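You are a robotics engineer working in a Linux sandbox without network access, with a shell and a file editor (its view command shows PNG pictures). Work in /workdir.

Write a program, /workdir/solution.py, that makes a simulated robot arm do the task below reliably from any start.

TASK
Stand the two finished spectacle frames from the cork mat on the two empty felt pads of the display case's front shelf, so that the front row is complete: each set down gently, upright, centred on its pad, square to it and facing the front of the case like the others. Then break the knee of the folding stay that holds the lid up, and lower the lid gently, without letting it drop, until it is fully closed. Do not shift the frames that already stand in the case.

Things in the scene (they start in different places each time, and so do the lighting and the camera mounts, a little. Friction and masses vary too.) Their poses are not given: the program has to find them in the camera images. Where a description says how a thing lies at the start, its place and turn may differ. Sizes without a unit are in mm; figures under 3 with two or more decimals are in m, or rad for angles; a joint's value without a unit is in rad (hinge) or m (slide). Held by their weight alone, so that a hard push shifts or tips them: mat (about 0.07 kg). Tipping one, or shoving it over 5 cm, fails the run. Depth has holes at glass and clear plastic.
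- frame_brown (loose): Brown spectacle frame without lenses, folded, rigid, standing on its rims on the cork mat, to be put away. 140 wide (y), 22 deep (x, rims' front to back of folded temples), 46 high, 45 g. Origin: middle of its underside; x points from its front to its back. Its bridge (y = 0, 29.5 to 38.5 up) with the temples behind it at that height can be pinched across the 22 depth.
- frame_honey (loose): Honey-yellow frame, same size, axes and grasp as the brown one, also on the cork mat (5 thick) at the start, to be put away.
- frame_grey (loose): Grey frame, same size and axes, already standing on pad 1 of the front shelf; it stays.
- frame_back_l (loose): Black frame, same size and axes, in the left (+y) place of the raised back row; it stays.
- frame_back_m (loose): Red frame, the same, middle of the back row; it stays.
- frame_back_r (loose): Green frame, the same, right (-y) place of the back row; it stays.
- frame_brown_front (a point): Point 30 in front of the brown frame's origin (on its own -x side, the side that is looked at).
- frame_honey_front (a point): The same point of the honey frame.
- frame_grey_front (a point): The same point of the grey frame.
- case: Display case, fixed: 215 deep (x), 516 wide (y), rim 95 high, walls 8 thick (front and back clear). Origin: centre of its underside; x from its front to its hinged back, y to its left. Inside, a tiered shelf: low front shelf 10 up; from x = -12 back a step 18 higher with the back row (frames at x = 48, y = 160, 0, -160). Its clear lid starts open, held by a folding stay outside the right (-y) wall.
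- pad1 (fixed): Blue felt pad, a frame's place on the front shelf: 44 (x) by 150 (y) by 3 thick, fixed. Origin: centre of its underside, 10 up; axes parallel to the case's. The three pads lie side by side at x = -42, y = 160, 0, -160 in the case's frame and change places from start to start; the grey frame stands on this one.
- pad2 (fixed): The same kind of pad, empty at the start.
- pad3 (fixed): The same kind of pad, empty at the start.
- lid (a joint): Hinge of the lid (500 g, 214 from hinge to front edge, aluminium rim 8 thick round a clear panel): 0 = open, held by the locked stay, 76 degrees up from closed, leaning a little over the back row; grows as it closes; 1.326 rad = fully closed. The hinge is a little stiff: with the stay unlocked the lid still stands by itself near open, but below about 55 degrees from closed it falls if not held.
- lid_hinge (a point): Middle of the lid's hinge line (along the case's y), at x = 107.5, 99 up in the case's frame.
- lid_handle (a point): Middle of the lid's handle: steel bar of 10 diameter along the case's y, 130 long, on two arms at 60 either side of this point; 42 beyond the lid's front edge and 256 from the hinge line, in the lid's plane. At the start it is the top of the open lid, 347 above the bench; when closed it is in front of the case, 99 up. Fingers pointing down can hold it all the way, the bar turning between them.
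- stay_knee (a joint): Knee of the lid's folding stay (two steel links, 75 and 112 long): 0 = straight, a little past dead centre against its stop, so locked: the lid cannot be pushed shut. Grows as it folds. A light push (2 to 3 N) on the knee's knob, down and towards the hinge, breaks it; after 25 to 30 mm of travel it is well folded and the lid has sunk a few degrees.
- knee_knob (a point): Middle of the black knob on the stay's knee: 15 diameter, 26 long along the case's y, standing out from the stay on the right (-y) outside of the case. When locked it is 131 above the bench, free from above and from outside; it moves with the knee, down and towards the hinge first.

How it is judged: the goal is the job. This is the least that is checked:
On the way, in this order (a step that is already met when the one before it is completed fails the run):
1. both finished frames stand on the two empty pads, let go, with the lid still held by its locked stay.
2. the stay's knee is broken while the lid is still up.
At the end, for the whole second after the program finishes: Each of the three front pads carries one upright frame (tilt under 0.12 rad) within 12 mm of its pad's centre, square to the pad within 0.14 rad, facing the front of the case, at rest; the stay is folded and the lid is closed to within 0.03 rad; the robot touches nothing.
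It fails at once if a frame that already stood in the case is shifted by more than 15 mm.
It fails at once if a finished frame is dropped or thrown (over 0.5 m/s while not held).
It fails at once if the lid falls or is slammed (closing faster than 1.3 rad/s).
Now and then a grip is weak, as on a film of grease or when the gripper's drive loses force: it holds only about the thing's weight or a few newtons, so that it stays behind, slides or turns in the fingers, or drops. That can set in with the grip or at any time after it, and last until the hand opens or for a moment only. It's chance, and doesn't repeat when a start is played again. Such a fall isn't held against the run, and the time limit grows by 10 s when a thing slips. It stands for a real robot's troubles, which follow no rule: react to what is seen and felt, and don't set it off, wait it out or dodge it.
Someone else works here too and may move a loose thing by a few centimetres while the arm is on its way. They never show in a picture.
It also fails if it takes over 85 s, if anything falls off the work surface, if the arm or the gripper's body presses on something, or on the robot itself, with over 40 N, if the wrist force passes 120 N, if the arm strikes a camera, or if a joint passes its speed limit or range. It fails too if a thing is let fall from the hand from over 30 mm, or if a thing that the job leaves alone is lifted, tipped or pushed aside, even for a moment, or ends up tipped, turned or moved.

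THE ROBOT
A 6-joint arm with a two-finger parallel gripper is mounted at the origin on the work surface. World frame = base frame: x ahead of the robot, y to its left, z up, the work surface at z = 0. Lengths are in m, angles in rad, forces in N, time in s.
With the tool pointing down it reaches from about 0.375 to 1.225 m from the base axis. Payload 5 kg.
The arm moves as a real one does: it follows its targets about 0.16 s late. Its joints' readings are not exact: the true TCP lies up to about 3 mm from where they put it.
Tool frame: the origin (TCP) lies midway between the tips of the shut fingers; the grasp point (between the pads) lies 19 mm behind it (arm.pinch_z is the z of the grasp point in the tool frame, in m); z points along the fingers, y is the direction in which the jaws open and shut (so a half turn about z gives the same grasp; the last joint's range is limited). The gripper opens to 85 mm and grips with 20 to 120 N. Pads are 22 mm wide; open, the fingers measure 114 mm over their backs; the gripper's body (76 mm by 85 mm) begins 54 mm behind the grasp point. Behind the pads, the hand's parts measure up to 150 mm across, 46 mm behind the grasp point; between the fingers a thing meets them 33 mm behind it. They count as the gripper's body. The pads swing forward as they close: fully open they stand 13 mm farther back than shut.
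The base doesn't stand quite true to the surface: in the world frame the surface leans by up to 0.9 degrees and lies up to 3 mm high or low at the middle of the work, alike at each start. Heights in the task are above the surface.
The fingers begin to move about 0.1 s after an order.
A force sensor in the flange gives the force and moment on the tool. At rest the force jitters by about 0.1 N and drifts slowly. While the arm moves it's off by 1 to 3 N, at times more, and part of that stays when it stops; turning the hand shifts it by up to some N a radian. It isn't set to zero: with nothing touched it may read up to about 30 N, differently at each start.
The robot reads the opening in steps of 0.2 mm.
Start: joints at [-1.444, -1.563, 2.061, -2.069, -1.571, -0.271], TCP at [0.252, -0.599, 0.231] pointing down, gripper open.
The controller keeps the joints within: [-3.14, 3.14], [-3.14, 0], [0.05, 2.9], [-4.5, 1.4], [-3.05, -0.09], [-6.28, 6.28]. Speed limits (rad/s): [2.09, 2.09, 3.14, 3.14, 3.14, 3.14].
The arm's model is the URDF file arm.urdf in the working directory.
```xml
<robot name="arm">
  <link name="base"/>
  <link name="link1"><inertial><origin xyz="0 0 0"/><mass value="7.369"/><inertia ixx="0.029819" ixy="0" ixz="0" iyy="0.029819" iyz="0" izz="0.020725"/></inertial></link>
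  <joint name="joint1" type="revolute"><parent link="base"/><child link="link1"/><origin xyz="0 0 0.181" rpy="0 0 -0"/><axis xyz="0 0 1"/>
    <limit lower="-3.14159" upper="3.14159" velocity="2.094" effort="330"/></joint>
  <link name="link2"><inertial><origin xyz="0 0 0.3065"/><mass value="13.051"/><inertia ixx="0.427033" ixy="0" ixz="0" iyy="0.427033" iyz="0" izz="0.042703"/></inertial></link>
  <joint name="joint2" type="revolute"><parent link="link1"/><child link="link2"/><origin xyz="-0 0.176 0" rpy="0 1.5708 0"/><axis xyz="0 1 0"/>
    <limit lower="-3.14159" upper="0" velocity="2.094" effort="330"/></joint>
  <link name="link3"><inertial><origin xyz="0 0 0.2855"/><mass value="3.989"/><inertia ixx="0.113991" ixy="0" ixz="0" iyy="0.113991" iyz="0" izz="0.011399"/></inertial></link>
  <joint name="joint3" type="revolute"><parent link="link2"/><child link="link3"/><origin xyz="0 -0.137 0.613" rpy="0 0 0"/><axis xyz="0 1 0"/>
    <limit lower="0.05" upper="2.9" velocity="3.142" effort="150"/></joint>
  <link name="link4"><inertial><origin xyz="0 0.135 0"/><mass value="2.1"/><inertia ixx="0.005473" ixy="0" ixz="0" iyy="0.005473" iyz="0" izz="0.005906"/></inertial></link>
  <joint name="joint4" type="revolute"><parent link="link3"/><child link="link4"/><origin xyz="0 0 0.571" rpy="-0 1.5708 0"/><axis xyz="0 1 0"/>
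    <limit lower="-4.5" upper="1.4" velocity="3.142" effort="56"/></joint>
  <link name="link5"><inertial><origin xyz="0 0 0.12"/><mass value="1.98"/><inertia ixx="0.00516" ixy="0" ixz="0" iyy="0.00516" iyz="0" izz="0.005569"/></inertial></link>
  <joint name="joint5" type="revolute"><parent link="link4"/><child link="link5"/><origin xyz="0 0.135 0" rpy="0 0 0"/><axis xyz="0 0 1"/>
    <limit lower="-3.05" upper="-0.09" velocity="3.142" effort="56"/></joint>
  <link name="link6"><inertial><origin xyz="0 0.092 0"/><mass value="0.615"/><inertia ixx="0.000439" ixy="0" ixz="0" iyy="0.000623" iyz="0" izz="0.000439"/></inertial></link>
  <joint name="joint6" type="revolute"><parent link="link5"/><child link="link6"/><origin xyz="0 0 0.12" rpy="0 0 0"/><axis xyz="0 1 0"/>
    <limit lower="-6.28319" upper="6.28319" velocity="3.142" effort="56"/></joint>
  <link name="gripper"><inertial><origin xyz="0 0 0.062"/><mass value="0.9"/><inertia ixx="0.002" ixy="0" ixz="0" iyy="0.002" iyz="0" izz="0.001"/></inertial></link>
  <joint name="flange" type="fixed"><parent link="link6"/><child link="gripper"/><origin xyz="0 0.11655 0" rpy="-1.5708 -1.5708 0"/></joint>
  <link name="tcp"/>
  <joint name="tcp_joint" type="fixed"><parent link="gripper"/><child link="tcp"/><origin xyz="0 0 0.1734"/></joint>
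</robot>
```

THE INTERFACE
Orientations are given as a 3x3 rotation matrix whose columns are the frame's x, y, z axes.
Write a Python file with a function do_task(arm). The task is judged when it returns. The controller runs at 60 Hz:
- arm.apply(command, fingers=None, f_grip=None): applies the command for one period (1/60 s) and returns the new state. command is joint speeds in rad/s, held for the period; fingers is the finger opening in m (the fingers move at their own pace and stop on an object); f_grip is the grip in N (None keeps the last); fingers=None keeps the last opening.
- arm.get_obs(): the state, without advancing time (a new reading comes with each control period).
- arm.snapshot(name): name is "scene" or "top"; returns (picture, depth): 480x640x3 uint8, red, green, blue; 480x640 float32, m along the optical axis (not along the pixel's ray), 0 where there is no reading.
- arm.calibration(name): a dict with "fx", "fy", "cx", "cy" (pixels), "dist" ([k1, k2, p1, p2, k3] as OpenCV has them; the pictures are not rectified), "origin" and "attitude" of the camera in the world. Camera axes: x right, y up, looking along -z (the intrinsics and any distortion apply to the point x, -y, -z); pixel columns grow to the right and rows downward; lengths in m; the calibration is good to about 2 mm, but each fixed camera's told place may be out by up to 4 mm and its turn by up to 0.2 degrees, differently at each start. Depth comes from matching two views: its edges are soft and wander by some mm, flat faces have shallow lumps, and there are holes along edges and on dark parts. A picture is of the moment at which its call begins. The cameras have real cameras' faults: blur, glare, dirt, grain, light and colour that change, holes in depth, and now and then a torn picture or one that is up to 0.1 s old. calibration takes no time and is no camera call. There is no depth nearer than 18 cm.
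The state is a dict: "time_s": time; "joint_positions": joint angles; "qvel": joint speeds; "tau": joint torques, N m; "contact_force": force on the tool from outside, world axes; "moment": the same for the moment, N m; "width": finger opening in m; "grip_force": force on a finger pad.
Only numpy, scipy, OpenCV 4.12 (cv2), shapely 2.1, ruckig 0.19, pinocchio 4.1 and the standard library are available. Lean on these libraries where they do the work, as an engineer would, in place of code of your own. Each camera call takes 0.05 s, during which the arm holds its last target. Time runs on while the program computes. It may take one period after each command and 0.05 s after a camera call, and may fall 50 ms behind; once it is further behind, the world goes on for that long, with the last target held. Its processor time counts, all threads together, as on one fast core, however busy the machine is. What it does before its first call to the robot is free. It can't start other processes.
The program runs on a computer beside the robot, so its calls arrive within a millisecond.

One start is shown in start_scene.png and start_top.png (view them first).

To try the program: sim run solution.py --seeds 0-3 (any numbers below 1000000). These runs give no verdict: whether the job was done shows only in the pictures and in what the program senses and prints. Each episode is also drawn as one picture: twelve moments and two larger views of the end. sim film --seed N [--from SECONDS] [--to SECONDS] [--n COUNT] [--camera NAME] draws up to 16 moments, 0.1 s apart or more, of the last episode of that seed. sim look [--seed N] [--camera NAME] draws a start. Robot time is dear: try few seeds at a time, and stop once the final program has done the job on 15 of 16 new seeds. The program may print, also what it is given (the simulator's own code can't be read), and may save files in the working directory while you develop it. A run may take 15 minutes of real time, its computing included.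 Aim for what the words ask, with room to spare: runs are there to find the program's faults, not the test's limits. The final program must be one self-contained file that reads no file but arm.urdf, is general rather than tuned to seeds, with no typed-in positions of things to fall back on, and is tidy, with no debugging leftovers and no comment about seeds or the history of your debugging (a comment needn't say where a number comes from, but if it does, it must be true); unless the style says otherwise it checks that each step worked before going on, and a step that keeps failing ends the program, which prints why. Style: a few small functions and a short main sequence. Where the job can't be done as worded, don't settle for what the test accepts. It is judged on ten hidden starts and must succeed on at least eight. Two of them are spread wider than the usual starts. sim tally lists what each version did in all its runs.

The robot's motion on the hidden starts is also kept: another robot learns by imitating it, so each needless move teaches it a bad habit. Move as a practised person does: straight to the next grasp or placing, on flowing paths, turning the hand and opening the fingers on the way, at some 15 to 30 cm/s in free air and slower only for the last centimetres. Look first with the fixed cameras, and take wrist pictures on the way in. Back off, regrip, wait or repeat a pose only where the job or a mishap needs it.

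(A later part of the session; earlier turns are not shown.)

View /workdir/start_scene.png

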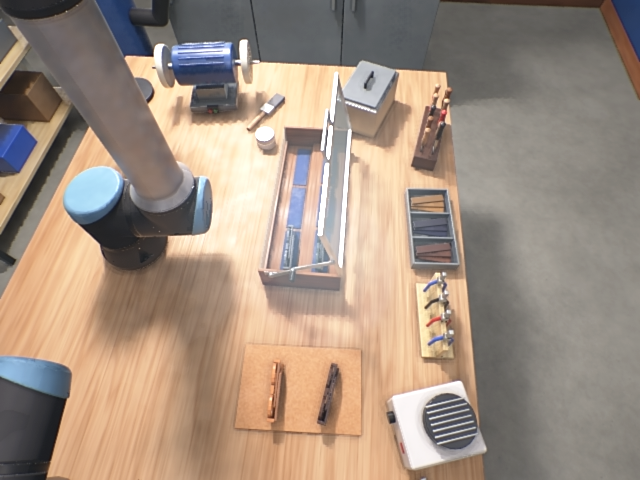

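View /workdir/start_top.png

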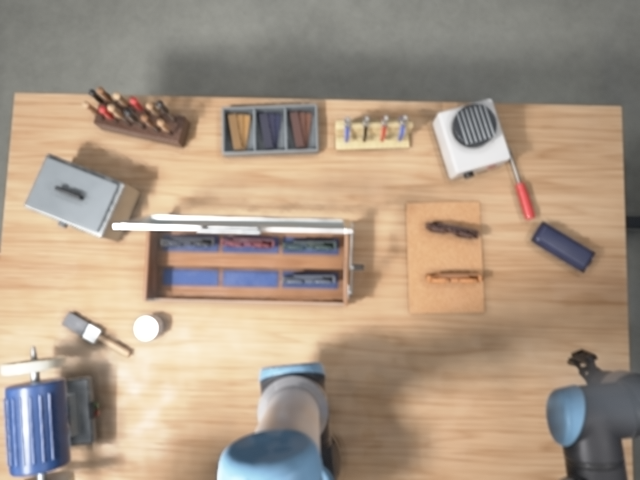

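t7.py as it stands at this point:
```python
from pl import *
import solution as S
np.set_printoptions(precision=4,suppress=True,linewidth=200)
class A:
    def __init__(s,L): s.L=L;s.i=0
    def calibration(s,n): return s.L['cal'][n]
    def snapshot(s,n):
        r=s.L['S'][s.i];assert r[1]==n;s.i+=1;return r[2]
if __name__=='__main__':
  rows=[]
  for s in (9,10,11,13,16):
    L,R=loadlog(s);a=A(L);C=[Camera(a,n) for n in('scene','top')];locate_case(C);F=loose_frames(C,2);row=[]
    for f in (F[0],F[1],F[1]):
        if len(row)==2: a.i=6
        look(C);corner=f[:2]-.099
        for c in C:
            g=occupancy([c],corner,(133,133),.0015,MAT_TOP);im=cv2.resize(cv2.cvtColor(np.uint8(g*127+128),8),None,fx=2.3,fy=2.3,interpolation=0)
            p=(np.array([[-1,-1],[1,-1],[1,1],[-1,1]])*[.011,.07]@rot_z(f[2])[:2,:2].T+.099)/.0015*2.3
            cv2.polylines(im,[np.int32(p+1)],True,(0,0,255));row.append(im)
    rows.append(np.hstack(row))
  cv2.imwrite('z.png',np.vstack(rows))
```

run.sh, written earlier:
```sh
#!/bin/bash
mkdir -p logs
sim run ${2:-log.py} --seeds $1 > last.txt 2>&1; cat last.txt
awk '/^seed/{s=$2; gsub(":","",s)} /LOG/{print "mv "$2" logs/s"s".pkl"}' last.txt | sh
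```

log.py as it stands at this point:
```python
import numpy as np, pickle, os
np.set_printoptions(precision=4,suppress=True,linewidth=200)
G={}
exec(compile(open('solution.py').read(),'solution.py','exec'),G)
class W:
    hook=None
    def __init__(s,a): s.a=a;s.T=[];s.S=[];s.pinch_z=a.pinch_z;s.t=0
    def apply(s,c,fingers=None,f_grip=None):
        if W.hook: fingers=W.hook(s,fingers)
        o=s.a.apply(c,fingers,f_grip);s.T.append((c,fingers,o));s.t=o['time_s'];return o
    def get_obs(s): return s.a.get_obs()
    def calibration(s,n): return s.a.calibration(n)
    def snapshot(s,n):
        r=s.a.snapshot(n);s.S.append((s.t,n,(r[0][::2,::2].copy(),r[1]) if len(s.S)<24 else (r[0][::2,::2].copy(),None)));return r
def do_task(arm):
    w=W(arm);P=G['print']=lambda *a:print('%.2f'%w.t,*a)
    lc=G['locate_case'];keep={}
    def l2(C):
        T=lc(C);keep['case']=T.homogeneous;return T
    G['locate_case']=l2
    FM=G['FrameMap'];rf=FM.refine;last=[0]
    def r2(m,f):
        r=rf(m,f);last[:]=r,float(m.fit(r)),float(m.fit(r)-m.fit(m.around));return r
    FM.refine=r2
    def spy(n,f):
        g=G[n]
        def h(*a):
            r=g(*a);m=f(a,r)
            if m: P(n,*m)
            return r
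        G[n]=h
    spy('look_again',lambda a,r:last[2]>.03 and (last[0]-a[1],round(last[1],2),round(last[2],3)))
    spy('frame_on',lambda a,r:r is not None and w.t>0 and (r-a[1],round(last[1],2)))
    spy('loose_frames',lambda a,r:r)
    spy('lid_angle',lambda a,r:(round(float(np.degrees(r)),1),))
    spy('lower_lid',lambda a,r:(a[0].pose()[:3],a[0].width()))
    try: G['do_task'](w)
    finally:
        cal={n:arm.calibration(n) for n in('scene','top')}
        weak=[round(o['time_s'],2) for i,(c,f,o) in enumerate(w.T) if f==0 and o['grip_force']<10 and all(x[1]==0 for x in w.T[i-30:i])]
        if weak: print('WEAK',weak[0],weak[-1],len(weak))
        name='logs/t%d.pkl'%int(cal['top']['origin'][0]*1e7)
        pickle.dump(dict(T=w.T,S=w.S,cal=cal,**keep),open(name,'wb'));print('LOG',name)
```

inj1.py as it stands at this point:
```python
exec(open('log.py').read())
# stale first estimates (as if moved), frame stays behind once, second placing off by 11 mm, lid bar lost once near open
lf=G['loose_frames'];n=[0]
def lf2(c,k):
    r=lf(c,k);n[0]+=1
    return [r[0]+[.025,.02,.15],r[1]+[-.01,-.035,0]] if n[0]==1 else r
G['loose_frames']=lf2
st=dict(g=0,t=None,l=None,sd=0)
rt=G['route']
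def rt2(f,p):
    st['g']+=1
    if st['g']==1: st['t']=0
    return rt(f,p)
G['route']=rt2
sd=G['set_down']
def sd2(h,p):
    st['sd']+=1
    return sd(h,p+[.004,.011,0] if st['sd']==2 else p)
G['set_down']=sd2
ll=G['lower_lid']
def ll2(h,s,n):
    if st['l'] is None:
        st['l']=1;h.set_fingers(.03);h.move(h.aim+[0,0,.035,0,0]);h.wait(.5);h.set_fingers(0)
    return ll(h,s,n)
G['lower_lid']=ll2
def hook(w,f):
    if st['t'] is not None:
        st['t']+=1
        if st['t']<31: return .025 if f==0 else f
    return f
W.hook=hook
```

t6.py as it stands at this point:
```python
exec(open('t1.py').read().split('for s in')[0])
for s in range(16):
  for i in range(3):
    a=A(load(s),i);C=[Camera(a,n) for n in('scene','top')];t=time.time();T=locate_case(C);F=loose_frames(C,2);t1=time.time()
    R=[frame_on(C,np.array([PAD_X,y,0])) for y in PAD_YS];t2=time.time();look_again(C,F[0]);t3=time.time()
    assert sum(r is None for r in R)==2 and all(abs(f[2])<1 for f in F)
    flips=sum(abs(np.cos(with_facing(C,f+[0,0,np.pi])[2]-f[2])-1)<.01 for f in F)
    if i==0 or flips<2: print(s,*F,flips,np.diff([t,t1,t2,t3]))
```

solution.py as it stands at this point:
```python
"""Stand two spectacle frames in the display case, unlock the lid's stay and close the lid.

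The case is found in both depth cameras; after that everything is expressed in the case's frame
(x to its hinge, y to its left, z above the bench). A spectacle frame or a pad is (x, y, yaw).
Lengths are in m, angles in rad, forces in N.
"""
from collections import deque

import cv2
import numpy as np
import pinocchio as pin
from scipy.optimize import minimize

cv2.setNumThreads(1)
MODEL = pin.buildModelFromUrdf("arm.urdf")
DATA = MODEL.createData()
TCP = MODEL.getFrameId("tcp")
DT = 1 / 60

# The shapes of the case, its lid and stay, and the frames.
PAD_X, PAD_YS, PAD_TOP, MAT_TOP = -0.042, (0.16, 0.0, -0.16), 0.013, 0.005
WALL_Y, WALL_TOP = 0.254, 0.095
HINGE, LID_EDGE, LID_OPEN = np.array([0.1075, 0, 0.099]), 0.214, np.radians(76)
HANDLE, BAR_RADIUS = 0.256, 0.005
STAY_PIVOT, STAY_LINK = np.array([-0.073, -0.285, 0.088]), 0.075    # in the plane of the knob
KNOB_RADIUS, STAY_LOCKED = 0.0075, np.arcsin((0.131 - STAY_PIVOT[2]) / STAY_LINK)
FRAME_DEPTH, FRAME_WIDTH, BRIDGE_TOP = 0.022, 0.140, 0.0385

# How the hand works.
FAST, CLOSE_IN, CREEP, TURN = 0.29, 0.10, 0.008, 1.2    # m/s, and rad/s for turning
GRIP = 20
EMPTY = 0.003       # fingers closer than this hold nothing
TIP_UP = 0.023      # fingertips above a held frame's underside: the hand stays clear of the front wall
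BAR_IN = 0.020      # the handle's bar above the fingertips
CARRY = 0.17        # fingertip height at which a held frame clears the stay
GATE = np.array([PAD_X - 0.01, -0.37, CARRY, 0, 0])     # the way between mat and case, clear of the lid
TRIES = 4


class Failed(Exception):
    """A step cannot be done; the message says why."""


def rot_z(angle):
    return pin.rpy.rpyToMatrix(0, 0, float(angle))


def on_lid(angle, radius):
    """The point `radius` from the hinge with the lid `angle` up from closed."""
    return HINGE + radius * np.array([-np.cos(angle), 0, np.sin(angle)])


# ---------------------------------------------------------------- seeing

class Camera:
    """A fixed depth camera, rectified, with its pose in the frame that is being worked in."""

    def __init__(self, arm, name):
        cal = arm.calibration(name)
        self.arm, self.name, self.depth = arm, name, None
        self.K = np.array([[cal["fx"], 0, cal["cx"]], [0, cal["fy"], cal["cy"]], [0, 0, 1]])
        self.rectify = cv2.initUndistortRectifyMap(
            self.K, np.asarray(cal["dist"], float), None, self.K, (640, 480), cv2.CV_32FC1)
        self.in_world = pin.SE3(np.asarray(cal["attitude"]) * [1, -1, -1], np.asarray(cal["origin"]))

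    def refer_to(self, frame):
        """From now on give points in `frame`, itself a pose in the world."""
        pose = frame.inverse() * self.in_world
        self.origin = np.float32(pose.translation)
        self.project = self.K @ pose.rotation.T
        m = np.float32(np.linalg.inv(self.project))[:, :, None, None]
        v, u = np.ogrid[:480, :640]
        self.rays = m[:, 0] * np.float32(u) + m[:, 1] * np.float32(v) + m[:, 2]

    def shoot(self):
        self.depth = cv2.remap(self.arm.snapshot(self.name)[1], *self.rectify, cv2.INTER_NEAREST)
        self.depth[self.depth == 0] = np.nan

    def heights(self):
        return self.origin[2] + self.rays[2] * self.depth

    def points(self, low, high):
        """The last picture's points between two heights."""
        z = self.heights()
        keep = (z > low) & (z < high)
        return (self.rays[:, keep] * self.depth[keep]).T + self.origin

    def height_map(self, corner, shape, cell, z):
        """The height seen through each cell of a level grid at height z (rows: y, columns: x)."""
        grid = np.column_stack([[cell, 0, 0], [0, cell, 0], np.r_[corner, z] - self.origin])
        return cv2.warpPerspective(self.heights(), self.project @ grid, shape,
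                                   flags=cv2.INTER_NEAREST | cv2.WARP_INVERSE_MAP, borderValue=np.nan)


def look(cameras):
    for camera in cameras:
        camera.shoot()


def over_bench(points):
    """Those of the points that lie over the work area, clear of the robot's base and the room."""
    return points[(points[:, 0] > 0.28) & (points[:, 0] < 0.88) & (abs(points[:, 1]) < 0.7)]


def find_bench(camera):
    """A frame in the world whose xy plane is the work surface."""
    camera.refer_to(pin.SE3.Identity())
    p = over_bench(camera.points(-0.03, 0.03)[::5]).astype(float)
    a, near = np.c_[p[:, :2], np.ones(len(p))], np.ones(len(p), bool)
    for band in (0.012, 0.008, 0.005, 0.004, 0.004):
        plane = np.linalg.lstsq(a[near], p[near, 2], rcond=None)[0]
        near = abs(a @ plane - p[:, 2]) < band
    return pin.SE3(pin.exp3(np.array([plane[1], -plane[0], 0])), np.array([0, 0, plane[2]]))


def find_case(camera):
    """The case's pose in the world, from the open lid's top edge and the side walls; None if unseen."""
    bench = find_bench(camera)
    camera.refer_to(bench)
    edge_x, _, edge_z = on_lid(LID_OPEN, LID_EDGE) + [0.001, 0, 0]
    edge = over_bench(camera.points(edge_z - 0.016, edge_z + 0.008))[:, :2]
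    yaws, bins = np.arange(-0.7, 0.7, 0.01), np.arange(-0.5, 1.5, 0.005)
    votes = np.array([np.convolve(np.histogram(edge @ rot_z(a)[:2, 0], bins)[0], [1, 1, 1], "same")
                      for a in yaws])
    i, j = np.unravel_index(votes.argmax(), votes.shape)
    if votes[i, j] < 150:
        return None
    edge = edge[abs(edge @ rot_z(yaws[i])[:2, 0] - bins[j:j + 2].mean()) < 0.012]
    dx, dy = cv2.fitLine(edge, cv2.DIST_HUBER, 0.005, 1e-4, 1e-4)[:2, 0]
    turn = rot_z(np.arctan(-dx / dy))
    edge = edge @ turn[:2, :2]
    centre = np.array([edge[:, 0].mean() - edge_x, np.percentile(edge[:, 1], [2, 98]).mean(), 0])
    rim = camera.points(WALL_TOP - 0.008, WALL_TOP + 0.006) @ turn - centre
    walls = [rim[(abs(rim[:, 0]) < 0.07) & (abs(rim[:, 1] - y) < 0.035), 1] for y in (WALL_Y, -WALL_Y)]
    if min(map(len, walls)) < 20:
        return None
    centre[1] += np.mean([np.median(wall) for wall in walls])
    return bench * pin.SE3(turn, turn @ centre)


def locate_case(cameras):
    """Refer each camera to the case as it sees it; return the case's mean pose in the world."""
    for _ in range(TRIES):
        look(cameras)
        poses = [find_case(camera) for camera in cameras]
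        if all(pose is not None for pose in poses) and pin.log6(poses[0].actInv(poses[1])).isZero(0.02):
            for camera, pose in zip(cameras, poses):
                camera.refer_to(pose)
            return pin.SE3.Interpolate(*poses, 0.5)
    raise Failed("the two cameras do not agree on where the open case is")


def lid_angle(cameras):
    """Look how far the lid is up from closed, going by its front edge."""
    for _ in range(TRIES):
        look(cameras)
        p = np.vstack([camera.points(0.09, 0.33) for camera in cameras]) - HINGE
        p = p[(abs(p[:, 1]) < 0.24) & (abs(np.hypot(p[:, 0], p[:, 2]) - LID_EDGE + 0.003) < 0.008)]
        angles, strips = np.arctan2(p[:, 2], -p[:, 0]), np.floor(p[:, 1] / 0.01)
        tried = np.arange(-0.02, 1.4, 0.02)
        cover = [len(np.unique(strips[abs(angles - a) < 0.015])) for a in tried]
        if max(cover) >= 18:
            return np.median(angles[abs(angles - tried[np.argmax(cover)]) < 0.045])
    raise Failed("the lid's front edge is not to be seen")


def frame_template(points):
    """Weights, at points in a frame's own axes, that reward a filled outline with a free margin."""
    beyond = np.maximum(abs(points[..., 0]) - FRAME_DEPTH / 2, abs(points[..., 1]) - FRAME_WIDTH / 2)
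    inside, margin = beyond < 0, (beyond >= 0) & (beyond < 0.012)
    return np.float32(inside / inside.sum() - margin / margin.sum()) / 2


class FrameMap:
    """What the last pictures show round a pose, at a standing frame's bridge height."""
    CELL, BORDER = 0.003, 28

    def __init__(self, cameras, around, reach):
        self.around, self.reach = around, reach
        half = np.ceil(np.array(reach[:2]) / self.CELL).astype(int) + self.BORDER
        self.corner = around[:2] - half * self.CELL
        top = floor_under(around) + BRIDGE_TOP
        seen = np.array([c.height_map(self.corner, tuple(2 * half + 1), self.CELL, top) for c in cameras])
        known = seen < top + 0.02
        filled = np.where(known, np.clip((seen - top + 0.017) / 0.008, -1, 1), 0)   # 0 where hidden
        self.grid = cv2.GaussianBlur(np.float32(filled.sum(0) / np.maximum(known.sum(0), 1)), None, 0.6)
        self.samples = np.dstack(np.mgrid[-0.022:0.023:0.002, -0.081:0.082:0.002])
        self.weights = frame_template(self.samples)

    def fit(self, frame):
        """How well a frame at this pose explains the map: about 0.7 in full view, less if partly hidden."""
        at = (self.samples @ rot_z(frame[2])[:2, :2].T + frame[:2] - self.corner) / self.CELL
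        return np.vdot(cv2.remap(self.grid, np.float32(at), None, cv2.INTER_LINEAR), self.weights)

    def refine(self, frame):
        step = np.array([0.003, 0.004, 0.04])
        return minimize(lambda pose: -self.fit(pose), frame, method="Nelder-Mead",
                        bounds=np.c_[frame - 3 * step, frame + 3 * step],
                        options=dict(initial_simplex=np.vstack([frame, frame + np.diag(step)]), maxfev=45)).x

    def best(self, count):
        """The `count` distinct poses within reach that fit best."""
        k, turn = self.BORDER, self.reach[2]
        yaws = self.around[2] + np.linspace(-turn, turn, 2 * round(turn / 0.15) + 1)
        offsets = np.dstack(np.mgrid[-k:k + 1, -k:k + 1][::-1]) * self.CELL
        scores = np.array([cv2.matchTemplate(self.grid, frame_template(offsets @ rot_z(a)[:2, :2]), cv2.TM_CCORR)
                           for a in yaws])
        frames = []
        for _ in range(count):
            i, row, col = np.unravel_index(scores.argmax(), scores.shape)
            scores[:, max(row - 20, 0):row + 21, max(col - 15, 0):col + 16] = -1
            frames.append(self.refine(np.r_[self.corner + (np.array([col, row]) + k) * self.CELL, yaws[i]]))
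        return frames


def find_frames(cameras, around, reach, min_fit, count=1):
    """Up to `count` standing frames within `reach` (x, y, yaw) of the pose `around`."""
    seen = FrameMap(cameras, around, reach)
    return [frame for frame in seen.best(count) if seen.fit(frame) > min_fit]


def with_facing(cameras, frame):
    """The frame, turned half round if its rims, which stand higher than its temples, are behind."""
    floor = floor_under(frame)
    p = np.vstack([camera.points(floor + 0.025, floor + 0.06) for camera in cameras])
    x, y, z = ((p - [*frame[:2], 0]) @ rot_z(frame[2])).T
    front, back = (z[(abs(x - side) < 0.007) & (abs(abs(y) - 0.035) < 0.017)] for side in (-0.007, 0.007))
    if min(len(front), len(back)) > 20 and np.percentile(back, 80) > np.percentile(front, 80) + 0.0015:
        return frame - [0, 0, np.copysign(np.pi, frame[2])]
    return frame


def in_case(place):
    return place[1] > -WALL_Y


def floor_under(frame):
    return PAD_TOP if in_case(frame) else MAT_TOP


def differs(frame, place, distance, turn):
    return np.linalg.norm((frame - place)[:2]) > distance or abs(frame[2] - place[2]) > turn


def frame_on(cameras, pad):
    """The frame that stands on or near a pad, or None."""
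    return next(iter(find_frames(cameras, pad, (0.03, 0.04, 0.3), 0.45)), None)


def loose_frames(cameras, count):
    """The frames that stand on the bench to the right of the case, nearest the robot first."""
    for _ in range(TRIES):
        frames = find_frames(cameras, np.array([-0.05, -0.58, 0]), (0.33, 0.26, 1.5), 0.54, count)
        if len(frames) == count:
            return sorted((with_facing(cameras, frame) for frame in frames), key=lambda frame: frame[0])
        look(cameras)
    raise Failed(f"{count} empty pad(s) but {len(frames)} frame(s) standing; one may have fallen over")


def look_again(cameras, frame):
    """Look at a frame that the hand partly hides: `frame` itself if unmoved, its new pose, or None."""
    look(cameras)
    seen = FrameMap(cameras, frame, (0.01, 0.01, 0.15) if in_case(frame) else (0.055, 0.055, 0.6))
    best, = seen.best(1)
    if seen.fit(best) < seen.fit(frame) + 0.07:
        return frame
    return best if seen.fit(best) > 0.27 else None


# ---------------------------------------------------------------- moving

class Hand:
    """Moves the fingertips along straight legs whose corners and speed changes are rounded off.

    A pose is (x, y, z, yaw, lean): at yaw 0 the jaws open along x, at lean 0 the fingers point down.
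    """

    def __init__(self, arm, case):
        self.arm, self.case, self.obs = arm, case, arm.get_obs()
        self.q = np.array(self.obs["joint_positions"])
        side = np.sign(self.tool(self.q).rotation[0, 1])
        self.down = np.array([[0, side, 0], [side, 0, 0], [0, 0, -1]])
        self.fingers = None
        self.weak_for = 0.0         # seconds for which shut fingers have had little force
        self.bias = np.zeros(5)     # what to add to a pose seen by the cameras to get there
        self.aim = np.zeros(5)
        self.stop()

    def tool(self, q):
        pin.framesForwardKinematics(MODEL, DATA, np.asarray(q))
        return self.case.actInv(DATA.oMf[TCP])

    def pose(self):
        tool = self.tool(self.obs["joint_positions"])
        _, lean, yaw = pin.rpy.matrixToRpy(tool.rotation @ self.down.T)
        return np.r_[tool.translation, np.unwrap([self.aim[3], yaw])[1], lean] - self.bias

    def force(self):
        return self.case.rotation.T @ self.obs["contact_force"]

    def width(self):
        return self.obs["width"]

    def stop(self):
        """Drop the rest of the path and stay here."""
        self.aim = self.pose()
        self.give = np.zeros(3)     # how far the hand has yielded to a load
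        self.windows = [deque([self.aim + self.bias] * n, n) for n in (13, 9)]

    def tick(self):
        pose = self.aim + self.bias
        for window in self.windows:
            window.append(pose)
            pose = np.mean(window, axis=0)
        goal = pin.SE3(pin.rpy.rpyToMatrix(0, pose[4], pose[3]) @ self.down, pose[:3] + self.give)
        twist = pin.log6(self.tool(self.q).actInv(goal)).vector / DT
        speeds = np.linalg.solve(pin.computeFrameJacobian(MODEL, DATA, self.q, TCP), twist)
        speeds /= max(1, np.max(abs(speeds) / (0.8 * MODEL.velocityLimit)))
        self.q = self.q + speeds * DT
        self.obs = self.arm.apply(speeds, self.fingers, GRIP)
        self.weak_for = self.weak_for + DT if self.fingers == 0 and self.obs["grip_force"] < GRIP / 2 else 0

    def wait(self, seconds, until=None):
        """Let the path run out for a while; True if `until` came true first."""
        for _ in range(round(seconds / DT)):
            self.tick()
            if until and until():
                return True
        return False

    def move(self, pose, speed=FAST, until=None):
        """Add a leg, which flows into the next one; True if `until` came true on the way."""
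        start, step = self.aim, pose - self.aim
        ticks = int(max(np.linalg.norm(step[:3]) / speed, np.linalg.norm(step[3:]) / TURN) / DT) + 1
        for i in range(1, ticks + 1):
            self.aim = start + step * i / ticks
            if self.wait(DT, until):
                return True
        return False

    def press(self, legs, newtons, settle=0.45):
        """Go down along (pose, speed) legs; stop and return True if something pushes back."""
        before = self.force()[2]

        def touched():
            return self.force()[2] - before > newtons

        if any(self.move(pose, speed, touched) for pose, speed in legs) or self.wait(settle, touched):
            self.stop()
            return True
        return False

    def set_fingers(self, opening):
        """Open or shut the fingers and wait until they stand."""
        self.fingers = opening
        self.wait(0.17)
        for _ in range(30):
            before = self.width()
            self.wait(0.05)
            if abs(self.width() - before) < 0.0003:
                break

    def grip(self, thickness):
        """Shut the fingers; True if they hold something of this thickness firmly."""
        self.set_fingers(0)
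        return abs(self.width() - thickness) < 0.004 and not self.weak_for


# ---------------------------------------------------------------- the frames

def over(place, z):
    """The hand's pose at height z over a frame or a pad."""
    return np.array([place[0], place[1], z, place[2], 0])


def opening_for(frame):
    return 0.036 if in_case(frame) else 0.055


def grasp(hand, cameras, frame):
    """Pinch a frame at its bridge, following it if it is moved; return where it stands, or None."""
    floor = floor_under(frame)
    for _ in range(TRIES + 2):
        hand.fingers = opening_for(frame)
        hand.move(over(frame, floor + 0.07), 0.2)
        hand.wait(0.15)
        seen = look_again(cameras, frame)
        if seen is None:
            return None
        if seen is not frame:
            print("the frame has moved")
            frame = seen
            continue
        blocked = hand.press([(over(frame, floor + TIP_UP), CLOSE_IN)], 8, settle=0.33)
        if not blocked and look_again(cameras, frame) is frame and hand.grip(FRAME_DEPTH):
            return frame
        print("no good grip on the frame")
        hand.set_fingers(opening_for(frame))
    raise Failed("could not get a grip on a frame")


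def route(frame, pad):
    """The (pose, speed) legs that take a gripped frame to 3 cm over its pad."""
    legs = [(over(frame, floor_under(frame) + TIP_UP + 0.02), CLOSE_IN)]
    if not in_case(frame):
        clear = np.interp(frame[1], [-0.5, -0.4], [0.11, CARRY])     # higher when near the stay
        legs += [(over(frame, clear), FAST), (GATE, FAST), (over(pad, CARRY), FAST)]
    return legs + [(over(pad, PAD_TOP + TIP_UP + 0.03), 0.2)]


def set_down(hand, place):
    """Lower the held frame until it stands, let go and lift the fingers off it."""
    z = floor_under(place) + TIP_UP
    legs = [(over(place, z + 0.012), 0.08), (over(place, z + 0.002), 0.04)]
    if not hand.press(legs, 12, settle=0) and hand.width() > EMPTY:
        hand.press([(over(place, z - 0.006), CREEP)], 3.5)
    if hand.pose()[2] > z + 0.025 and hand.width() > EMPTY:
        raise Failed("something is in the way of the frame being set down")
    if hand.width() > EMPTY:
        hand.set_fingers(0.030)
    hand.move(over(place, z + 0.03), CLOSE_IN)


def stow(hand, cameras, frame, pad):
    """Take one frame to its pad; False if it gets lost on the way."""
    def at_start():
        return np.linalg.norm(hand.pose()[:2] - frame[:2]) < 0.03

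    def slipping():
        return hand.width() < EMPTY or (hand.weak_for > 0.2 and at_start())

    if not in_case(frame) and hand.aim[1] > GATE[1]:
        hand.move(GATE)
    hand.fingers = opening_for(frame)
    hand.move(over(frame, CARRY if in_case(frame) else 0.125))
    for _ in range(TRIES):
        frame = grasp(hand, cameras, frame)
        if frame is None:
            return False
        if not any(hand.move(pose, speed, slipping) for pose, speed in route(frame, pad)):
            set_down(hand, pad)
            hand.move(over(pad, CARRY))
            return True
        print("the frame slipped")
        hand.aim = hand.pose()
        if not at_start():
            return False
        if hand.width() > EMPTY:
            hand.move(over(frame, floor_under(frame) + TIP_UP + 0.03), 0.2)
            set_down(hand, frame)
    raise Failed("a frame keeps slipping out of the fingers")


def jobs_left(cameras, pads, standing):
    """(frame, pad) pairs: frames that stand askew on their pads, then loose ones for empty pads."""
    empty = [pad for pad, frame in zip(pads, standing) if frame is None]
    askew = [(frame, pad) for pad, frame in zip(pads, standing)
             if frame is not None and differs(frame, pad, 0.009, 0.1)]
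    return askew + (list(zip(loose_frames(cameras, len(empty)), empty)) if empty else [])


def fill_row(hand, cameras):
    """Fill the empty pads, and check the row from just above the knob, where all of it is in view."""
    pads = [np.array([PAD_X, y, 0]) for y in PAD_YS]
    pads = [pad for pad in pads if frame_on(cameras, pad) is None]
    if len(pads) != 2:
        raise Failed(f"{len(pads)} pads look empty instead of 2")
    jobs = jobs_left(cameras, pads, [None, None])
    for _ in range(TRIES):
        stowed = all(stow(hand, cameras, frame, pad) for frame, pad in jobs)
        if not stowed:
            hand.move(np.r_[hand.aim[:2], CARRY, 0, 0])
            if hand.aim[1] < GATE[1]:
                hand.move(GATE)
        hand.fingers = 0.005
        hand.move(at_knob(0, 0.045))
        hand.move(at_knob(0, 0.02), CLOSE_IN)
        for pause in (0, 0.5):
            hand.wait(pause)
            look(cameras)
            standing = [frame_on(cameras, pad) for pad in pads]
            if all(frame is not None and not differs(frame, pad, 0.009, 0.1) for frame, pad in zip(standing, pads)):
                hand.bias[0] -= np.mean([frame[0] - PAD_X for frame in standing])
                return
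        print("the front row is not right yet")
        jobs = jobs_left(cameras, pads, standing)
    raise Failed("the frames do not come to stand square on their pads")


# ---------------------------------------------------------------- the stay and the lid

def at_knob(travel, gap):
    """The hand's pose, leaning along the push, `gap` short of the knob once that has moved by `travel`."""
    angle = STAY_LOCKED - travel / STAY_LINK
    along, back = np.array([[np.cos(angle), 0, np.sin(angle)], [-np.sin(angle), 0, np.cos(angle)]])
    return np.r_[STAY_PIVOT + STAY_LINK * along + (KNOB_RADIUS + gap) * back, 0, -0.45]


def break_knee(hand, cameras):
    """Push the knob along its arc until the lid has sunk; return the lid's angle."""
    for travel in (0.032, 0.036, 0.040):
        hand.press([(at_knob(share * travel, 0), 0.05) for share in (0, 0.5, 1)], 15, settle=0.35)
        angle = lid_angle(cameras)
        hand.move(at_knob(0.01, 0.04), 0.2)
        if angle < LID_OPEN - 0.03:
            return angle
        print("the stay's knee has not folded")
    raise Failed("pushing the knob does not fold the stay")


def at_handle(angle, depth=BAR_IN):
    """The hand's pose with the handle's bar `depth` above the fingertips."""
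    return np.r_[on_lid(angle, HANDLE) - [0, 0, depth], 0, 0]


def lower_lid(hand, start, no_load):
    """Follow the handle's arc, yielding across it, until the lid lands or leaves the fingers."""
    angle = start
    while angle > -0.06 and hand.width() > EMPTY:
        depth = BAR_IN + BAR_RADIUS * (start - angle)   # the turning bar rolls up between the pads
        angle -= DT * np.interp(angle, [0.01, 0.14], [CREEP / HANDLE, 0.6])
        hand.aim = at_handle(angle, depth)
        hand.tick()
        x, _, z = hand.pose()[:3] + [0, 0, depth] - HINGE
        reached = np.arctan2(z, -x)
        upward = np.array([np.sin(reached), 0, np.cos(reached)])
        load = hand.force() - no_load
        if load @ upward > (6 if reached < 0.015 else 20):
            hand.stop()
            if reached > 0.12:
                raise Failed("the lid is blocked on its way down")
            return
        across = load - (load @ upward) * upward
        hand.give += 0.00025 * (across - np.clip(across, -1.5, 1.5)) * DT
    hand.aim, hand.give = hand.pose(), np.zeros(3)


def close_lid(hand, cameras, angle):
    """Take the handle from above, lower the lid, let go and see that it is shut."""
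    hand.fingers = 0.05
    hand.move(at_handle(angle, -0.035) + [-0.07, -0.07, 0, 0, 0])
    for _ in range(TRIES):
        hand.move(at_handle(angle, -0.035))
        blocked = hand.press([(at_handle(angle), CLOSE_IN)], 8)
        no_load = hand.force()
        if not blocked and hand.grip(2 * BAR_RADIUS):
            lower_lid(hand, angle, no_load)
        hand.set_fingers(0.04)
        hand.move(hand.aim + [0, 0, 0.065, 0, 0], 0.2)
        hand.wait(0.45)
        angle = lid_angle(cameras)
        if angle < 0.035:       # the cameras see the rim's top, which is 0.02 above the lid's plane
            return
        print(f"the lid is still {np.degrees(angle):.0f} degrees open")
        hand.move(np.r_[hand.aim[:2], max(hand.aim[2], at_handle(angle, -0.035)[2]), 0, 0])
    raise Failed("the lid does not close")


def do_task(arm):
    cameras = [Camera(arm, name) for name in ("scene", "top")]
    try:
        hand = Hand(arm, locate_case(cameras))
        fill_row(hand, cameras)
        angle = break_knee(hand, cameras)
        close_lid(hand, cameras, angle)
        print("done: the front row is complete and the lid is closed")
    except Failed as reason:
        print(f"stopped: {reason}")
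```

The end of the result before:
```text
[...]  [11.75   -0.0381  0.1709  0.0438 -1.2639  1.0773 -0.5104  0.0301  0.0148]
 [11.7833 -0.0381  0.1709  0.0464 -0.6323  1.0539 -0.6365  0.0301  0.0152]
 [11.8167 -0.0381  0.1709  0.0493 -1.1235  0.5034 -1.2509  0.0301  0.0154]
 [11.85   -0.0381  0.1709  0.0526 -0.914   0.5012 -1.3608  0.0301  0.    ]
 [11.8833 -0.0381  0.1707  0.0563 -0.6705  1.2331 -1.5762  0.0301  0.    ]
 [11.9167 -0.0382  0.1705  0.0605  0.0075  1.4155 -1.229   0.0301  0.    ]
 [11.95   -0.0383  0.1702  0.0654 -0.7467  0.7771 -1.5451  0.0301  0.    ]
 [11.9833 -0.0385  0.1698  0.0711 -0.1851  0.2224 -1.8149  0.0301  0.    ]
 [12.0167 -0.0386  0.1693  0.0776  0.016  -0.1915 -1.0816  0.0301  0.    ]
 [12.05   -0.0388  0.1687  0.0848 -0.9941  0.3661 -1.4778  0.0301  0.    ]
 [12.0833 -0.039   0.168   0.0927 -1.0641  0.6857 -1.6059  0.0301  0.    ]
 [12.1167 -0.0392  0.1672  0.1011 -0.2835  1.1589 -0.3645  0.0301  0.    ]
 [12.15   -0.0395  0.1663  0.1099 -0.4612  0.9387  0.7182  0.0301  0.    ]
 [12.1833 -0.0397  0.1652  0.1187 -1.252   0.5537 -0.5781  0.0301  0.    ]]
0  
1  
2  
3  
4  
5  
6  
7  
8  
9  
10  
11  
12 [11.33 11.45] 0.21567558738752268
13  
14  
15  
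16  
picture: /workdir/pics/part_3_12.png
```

```bash
cd /workdir; cat > t12.py <<'E'
from t7 import *
for s in range(1,9):
    L,R=loadlog(s);a=A(L);C=[Camera(a,n) for n in('scene','top')];locate_case(C);F=loose_frames(C,2)
    pads=[np.array([PAD_X,y,0]) for y in PAD_YS];pads=[p for p in pads if frame_on(C,p) is None];out=[]
    for i in (4,7):
        t=L['S'][i][0];o=[x[2] for x in L['T'] if x[2]['time_s']<=t][-1];pin.framesForwardKinematics(MODEL,DATA,np.array(o['joint_positions']));T=pin.SE3(L['case']).actInv(DATA.oMf[TCP])
        y=T.rotation[:,1]*np.sign(T.rotation[0,1]);f=np.r_[T.translation[:2]+[.001,0],np.arctan2(y[1],y[0])]
        a.i=i;C[0].shoot();m=FrameMap(C[:1],f,(.01,.01,0));n=rot_z(f[2])[:,0];d=np.arange(-.008,.0081,.0005)
        r=[]
        for cut in (0,.03):
            m.weights=frame_template(m.samples)*(abs(m.samples[...,1])>cut);fit=[m.fit(f+k*n) for k in d];r+=[d[np.argmax(fit)]*1000,max(fit)]
        out.append((f[2],r))
    a.i=8;look(C)
    for p,(yaw,r) in zip(pads,out): print(s,'yaw %.2f'%yaw,np.round(r,2),'placed',((frame_on(C,p)-p)[:2]*1000-[1,0]).round(1))
E
python t12.py
```

```text
1 yaw -0.28 [0.5  0.43 0.   0.35] placed [ 0.9 -2.1]
1 yaw -0.03 [1.5  0.26 1.5  0.22] placed [ 1.2 -0. ]
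2 yaw -0.76 [2.5  0.43 2.   0.38] placed [ 2.1 -4.2]
2 yaw -0.32 [4.   0.27 3.5  0.23] placed [ 6.4 -3.8]
3 yaw 0.17 [1.   0.36 0.5  0.29] placed [0.9 1.1]
3 yaw -0.28 [4.   0.3  4.   0.26] placed [ 1.3 -0.9]
4 yaw -0.43 [-0.5   0.43 -0.5   0.36] placed [-0.3 -1. ]
4 yaw 0.23 [-1.    0.27 -1.5   0.23] placed [-2.  -1.8]
5 yaw -0.08 [1.5  0.37 1.5  0.29] placed [ 2.2 -0.8]
5 yaw 0.32 [2.5  0.28 3.   0.23] placed [-0.3 -0.9]
6 yaw 0.48 [1.   0.31 0.5  0.22] placed [1.  0.8]
6 yaw -0.22 [4.   0.23 4.   0.21] placed [0.7 1. ]
7 yaw -0.24 [1.5  0.44 1.   0.37] placed [ 1. -2.]
7 yaw -0.23 [2.5  0.3  2.5  0.25] placed [ 0.6 -0.3]
8 yaw -0.60 [5.   0.46 4.5  0.39] placed [ 4.2 -4.7]
8 yaw -0.36 [5.   0.27 4.5  0.26] placed [ 4.3 -2.9]
```

```bash
cd /workdir; python - <<'E'
s=open('solution.py').read()
def R(a,b):
    global s
    assert s.count(a)==1,(a,s.count(a));s=s.replace(a,b)
R('''    def shoot(self):
        self.depth = cv2.remap(self.arm.snapshot(self.name)[1], *self.rectify, cv2.INTER_NEAREST)
        self.depth[self.depth == 0] = np.nan
''','''    def shoot(self, fill=False):
        """Take a depth picture; with `fill`, its holes keep what the one before had there."""
        depth = cv2.remap(self.arm.snapshot(self.name)[1], *self.rectify, cv2.INTER_NEAREST)
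        self.depth = np.where(depth > 0, depth, self.depth if fill else np.float32("nan"))
''')
R('''def look(cameras):
    for camera in cameras:
        camera.shoot()''','''def look(cameras, fill=False):
    for camera in cameras:
        camera.shoot(fill)''')
R('''    centre = np.array([edge[:, 0].mean() - edge_x, np.percentile(edge[:, 1], [2, 98]).mean(), 0])
''','''    ends = np.percentile(edge[:, 1], [2, 98])
    centre = np.array([edge[:, 0].mean() - edge_x, ends.mean(), 0])
''')
R("if min(map(len, walls)) < 20:","if np.ptp(ends) < 0.44 or min(map(len, walls)) < 20:")
a=s.index('def locate_case');b=s.index('def lid_angle')
s=s[:a]+'''def locate_case(cameras):
    """The case's mean pose in the world, and the cameras that see it, each referred to its own view of it."""
    for tried in range(1, TRIES + 3):
        look(cameras, fill=tried > 1)
        seen = {camera: pose for camera in cameras if (pose := find_case(camera)) is not None}
        poses = list(seen.values())
        if len(poses) >= (2 if tried <= TRIES else 1) and pin.log6(poses[0].actInv(poses[-1])).isZero(0.025):
            for camera, pose in seen.items():
                camera.refer_to(pose)
            return pin.SE3.Interpolate(poses[0], poses[-1], 0.5), list(seen)
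    raise Failed("the cameras do not show where the open case is")


'''+s[b:]
R('''    cameras = [Camera(arm, name) for name in ("scene", "top")]
    try:
        hand = Hand(arm, locate_case(cameras))
''','''    try:
        case, cameras = locate_case([Camera(arm, name) for name in ("scene", "top")])
        hand = Hand(arm, case)
''')
R('''# ---------------------------------------------------------------- moving
''','''def grip_offset(camera, frame):
    """How far the shut fingers have pushed a frame across, which is how far off the hand is (x, y)."""
    camera.shoot()
    seen = FrameMap([camera], frame, (0.01, 0.01, 0))
    shifts = np.outer(np.arange(-0.006, 0.0061, 0.0005), rot_z(frame[2])[:, 0])
    best = max(shifts, key=lambda shift: seen.fit(frame + shift))
    return best[:2] if seen.fit(frame + best) > 0.32 else np.zeros(2)


# ---------------------------------------------------------------- moving
''')
R('''hand.grip(FRAME_DEPTH):
            return frame
''','''hand.grip(FRAME_DEPTH):
            offset = grip_offset(cameras[0], frame)
            hand.correct(offset)
            return frame + [*offset, 0]
''')
R('''    def stop(self):
        """Drop the rest of the path and stay here."""
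        self.aim = self.pose()
        self.give = np.zeros(3)     # how far the hand has yielded to a load
        self.windows = [deque([self.aim + self.bias] * n, n) for n in (13, 9)]
''','''    def empty(self):
        """Whether the fingers are shut on nothing."""
        return self.fingers == 0 and self.width() < 0.003

    def correct(self, offset):
        """Take note that the hand is really `offset` (x, y) from where it thought."""
        self.bias[:2] -= offset
        self.aim = self.aim + [*offset, 0, 0, 0]

    def stop(self, coast=False):
        """Drop the rest of the path: stay here, or coast on to the arm's last target."""
        self.aim = self.pose(self.q if coast else None)
        self.give = np.zeros(3)     # how far the hand has yielded to a load
        self.windows = [deque([self.aim + self.bias] * n, n) for n in (13, 9)]
        self.wait(0.3 if coast else 0)
''')
R('''    def pose(self):
        tool = self.tool(self.obs["joint_positions"])''','''    def pose(self, q=None):
        tool = self.tool(self.obs["joint_positions"] if q is None else q)''')
R("EMPTY = 0.003       # fingers closer than this hold nothing\n","")
R("stop and return True if something pushes back.","stop and return True on a push back or a lost grip.")
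R("return self.force()[2] - before > newtons","return self.force()[2] - before > newtons or self.empty()")
R('''    if not hand.press(legs, 12, settle=0) and hand.width() > EMPTY:
        hand.press([(over(place, z - 0.006), CREEP)], 3.5)
    if hand.pose()[2] > z + 0.025 and hand.width() > EMPTY:
        raise Failed("something is in the way of the frame being set down")
    if hand.width() > EMPTY:
        hand.set_fingers(0.030)
    hand.move(over(place, z + 0.03), CLOSE_IN)
''','''    if not hand.press(legs, 12, settle=0):
        hand.press([(over(place, z - 0.006), CREEP)], 3.5)
    if not hand.empty():
        if hand.pose()[2] > z + 0.025:
            raise Failed("something is in the way of the frame being set down")
        hand.set_fingers(0.030)
    hand.move(over(place, max(hand.aim[2], z + 0.03)), CLOSE_IN)
''')
R("return hand.width() < EMPTY or (hand.weak_for","return hand.empty() or (hand.weak_for")
R('''        hand.aim = hand.pose()
        if not at_start():
            return False
        if hand.width() > EMPTY:
            hand.move(over(frame, floor_under(frame) + TIP_UP + 0.03), 0.2)
            set_down(hand, frame)
''','''        nearby = at_start()
        hand.stop(coast=True)
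        if not nearby:
            return False
        if not hand.empty():
            set_down(hand, frame)
''')
R("hand.bias[0] -= np.mean([frame[0] - PAD_X for frame in standing])","hand.correct([np.mean([frame[0] - PAD_X for frame in standing]), 0])")
R("while angle > -0.06 and hand.width() > EMPTY:","while angle > -0.06 and not hand.empty():")
R("    hand.aim, hand.give = hand.pose(), np.zeros(3)\n","    hand.stop(coast=True)\n")
R('''    empty = [pad for pad, frame in zip(pads, standing) if frame is None]
    askew = [(frame, pad) for pad, frame in zip(pads, standing)
             if frame is not None and differs(frame, pad, 0.009, 0.1)]
''','''    empty = [pad for frame, pad in zip(standing, pads) if frame is None]
    askew = [(frame, pad) for frame, pad in zip(standing, pads) if frame is not None and not square_on(frame, pad)]
''')
R("if all(frame is not None and not differs(frame, pad, 0.009, 0.1) for frame, pad in zip(standing, pads)):","if all(map(square_on, standing, pads)):")
R('''def differs(frame, place, distance, turn):
    return np.linalg.norm((frame - place)[:2]) > distance or abs(frame[2] - place[2]) > turn
''','''def square_on(frame, pad):
    return frame is not None and np.linalg.norm((frame - pad)[:2]) < 0.009 and abs(frame[2] - pad[2]) < 0.1
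''')
open('solution.py','w').write(s)
s=open('log.py').read()
R("keep['case']=T.homogeneous","keep['case']=T[0].homogeneous")
R("    spy('loose_frames'","    spy('grip_offset',lambda a,r:(r,))\n    spy('loose_frames'")
open('log.py','w').write(s)
s=open('inj1.py').read()
R("p+[.004,.011,0] if st['sd']==2","p+[-.003,.003,.14] if p[1]>-.25 and not st.get('x') and not st.update(x=1)")
open('inj1.py','w').write(s)
E
sed -i 's/T=locate_case(C)/T,C=locate_case(C)/' t6.py; python t6.py | wc -l;  ./run.sh 11-12 inj1.py; python pl.py 12
```

View /workdir/z.png

```text
17
seed 11: ran (47.19 s, 0.12 s of it while the program computed)
  peaks : {'wrist_N': 24.63, 'joint_speed': 0.45}
    0.00 loose_frames [-0.0716 -0.4036 -0.0523] [ 0.0126 -0.4778  0.4851]
    1.88 look_again [-0.0245 -0.0216 -0.1641] 0.48 0.588
    1.88 the frame has moved
    3.73 grip_offset [ 0. -0.]
    4.09 the frame slipped
    4.94 look_again [-0.0017  0.0037  0.0452] 0.49 0.049
    5.86 look_again [-0.0015  0.0023  0.0508] 0.46 0.035
    6.38 grip_offset [ 0. -0.]
    14.26 look_again [0.0095 0.0363 0.0086] 0.58 0.681
    14.26 the frame has moved
    15.62 look_again [ 0.0061  0.0001 -0.1139] 0.3 0.033
    16.14 grip_offset [0. 0.]
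    22.27 frame_on [-0.0065  0.0013  0.1729] 0.64
    22.27 frame_on [-0.001  -0.0031  0.0004] 0.71
    22.88 frame_on [-0.0065  0.0007  0.1766] 0.63
    22.88 frame_on [-0.0008 -0.003  -0.0045] 0.73
    22.88 the front row is not right yet
    26.41 grip_offset [-0.003  -0.0005]
    31.59 frame_on [ 0.0004 -0.0001  0.0086] 0.69
    31.59 frame_on [-0.001  -0.0041  0.    ] 0.7
    33.12 lid_angle 72.0
    38.09 lower_lid [0.0286 0.     0.3575] 0.0
    39.34 lid_angle 72.8
    39.34 the lid is still 73 degrees open
    44.52 lower_lid [-0.1503  0.001   0.0718] 0.009145
    45.73 lid_angle 0.5
    45.73 done: the front row is complete and the lid is closed
    WEAK 26.71 38.09 138
seed 12: ran (46.5 s, 0.13 s of it while the program computed)
  peaks : {'wrist_N': 58.36, 'joint_speed': 0.46}
    0.00 loose_frames [-0.0721 -0.4992  0.1109] [ 0.0522 -0.5344  0.4773]
    1.92 look_again [-0.0218 -0.0191 -0.2367] 0.49 0.549
    1.92 the frame has moved
    3.28 look_again [-0.0028  0.002   0.0816] 0.4 0.044
    3.80 grip_offset [ 0.0055 -0.0007]
    4.17 the frame slipped
    5.40 look_again [-0.0036  0.0021  0.0196] 0.52 0.077
    5.40 the frame has moved
    7.12 grip_offset [-0.0025  0.0003]
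    15.55 look_again [ 0.0109  0.0355 -0.0234] 0.43 0.509
    15.55 the frame has moved
    16.92 look_again [ 0.0061  0.0021 -0.1732] 0.34 0.033
    17.43 grip_offset [0. 0.]
    23.47 frame_on [ 0.0008 -0.0017  0.1414] 0.69
    23.47 frame_on [ 0.0036 -0.0009  0.0117] 0.71
    24.07 frame_on [ 0.0002 -0.0014  0.1409] 0.65
    24.07 frame_on [0.0033 0.0001 0.0152] 0.73
    24.07 the front row is not right yet
    27.58 grip_offset [0.003  0.0004]
    31.78 frame_on [-0.0009  0.0001  0.0169] 0.68
    31.78 frame_on [ 0.003  -0.0007  0.0018] 0.73
    33.30 lid_angle 71.6
    38.27 lower_lid [ 0.0268 -0.      0.357 ] 0.0
    39.52 lid_angle 71.3
    39.52 the lid is still 71 degrees open
    43.83 lower_lid [-0.1471 -0.0003  0.0786] 0.009145
    45.03 lid_angle 0.5
    45.03 done: the front row is complete and the lid is closed
    WEAK 17.63 38.27 21
seed 11 drawn, picture: /workdir/pics/film_37_11.png
seed 12 drawn, picture: /workdir/pics/film_37_12.png
2 run
```

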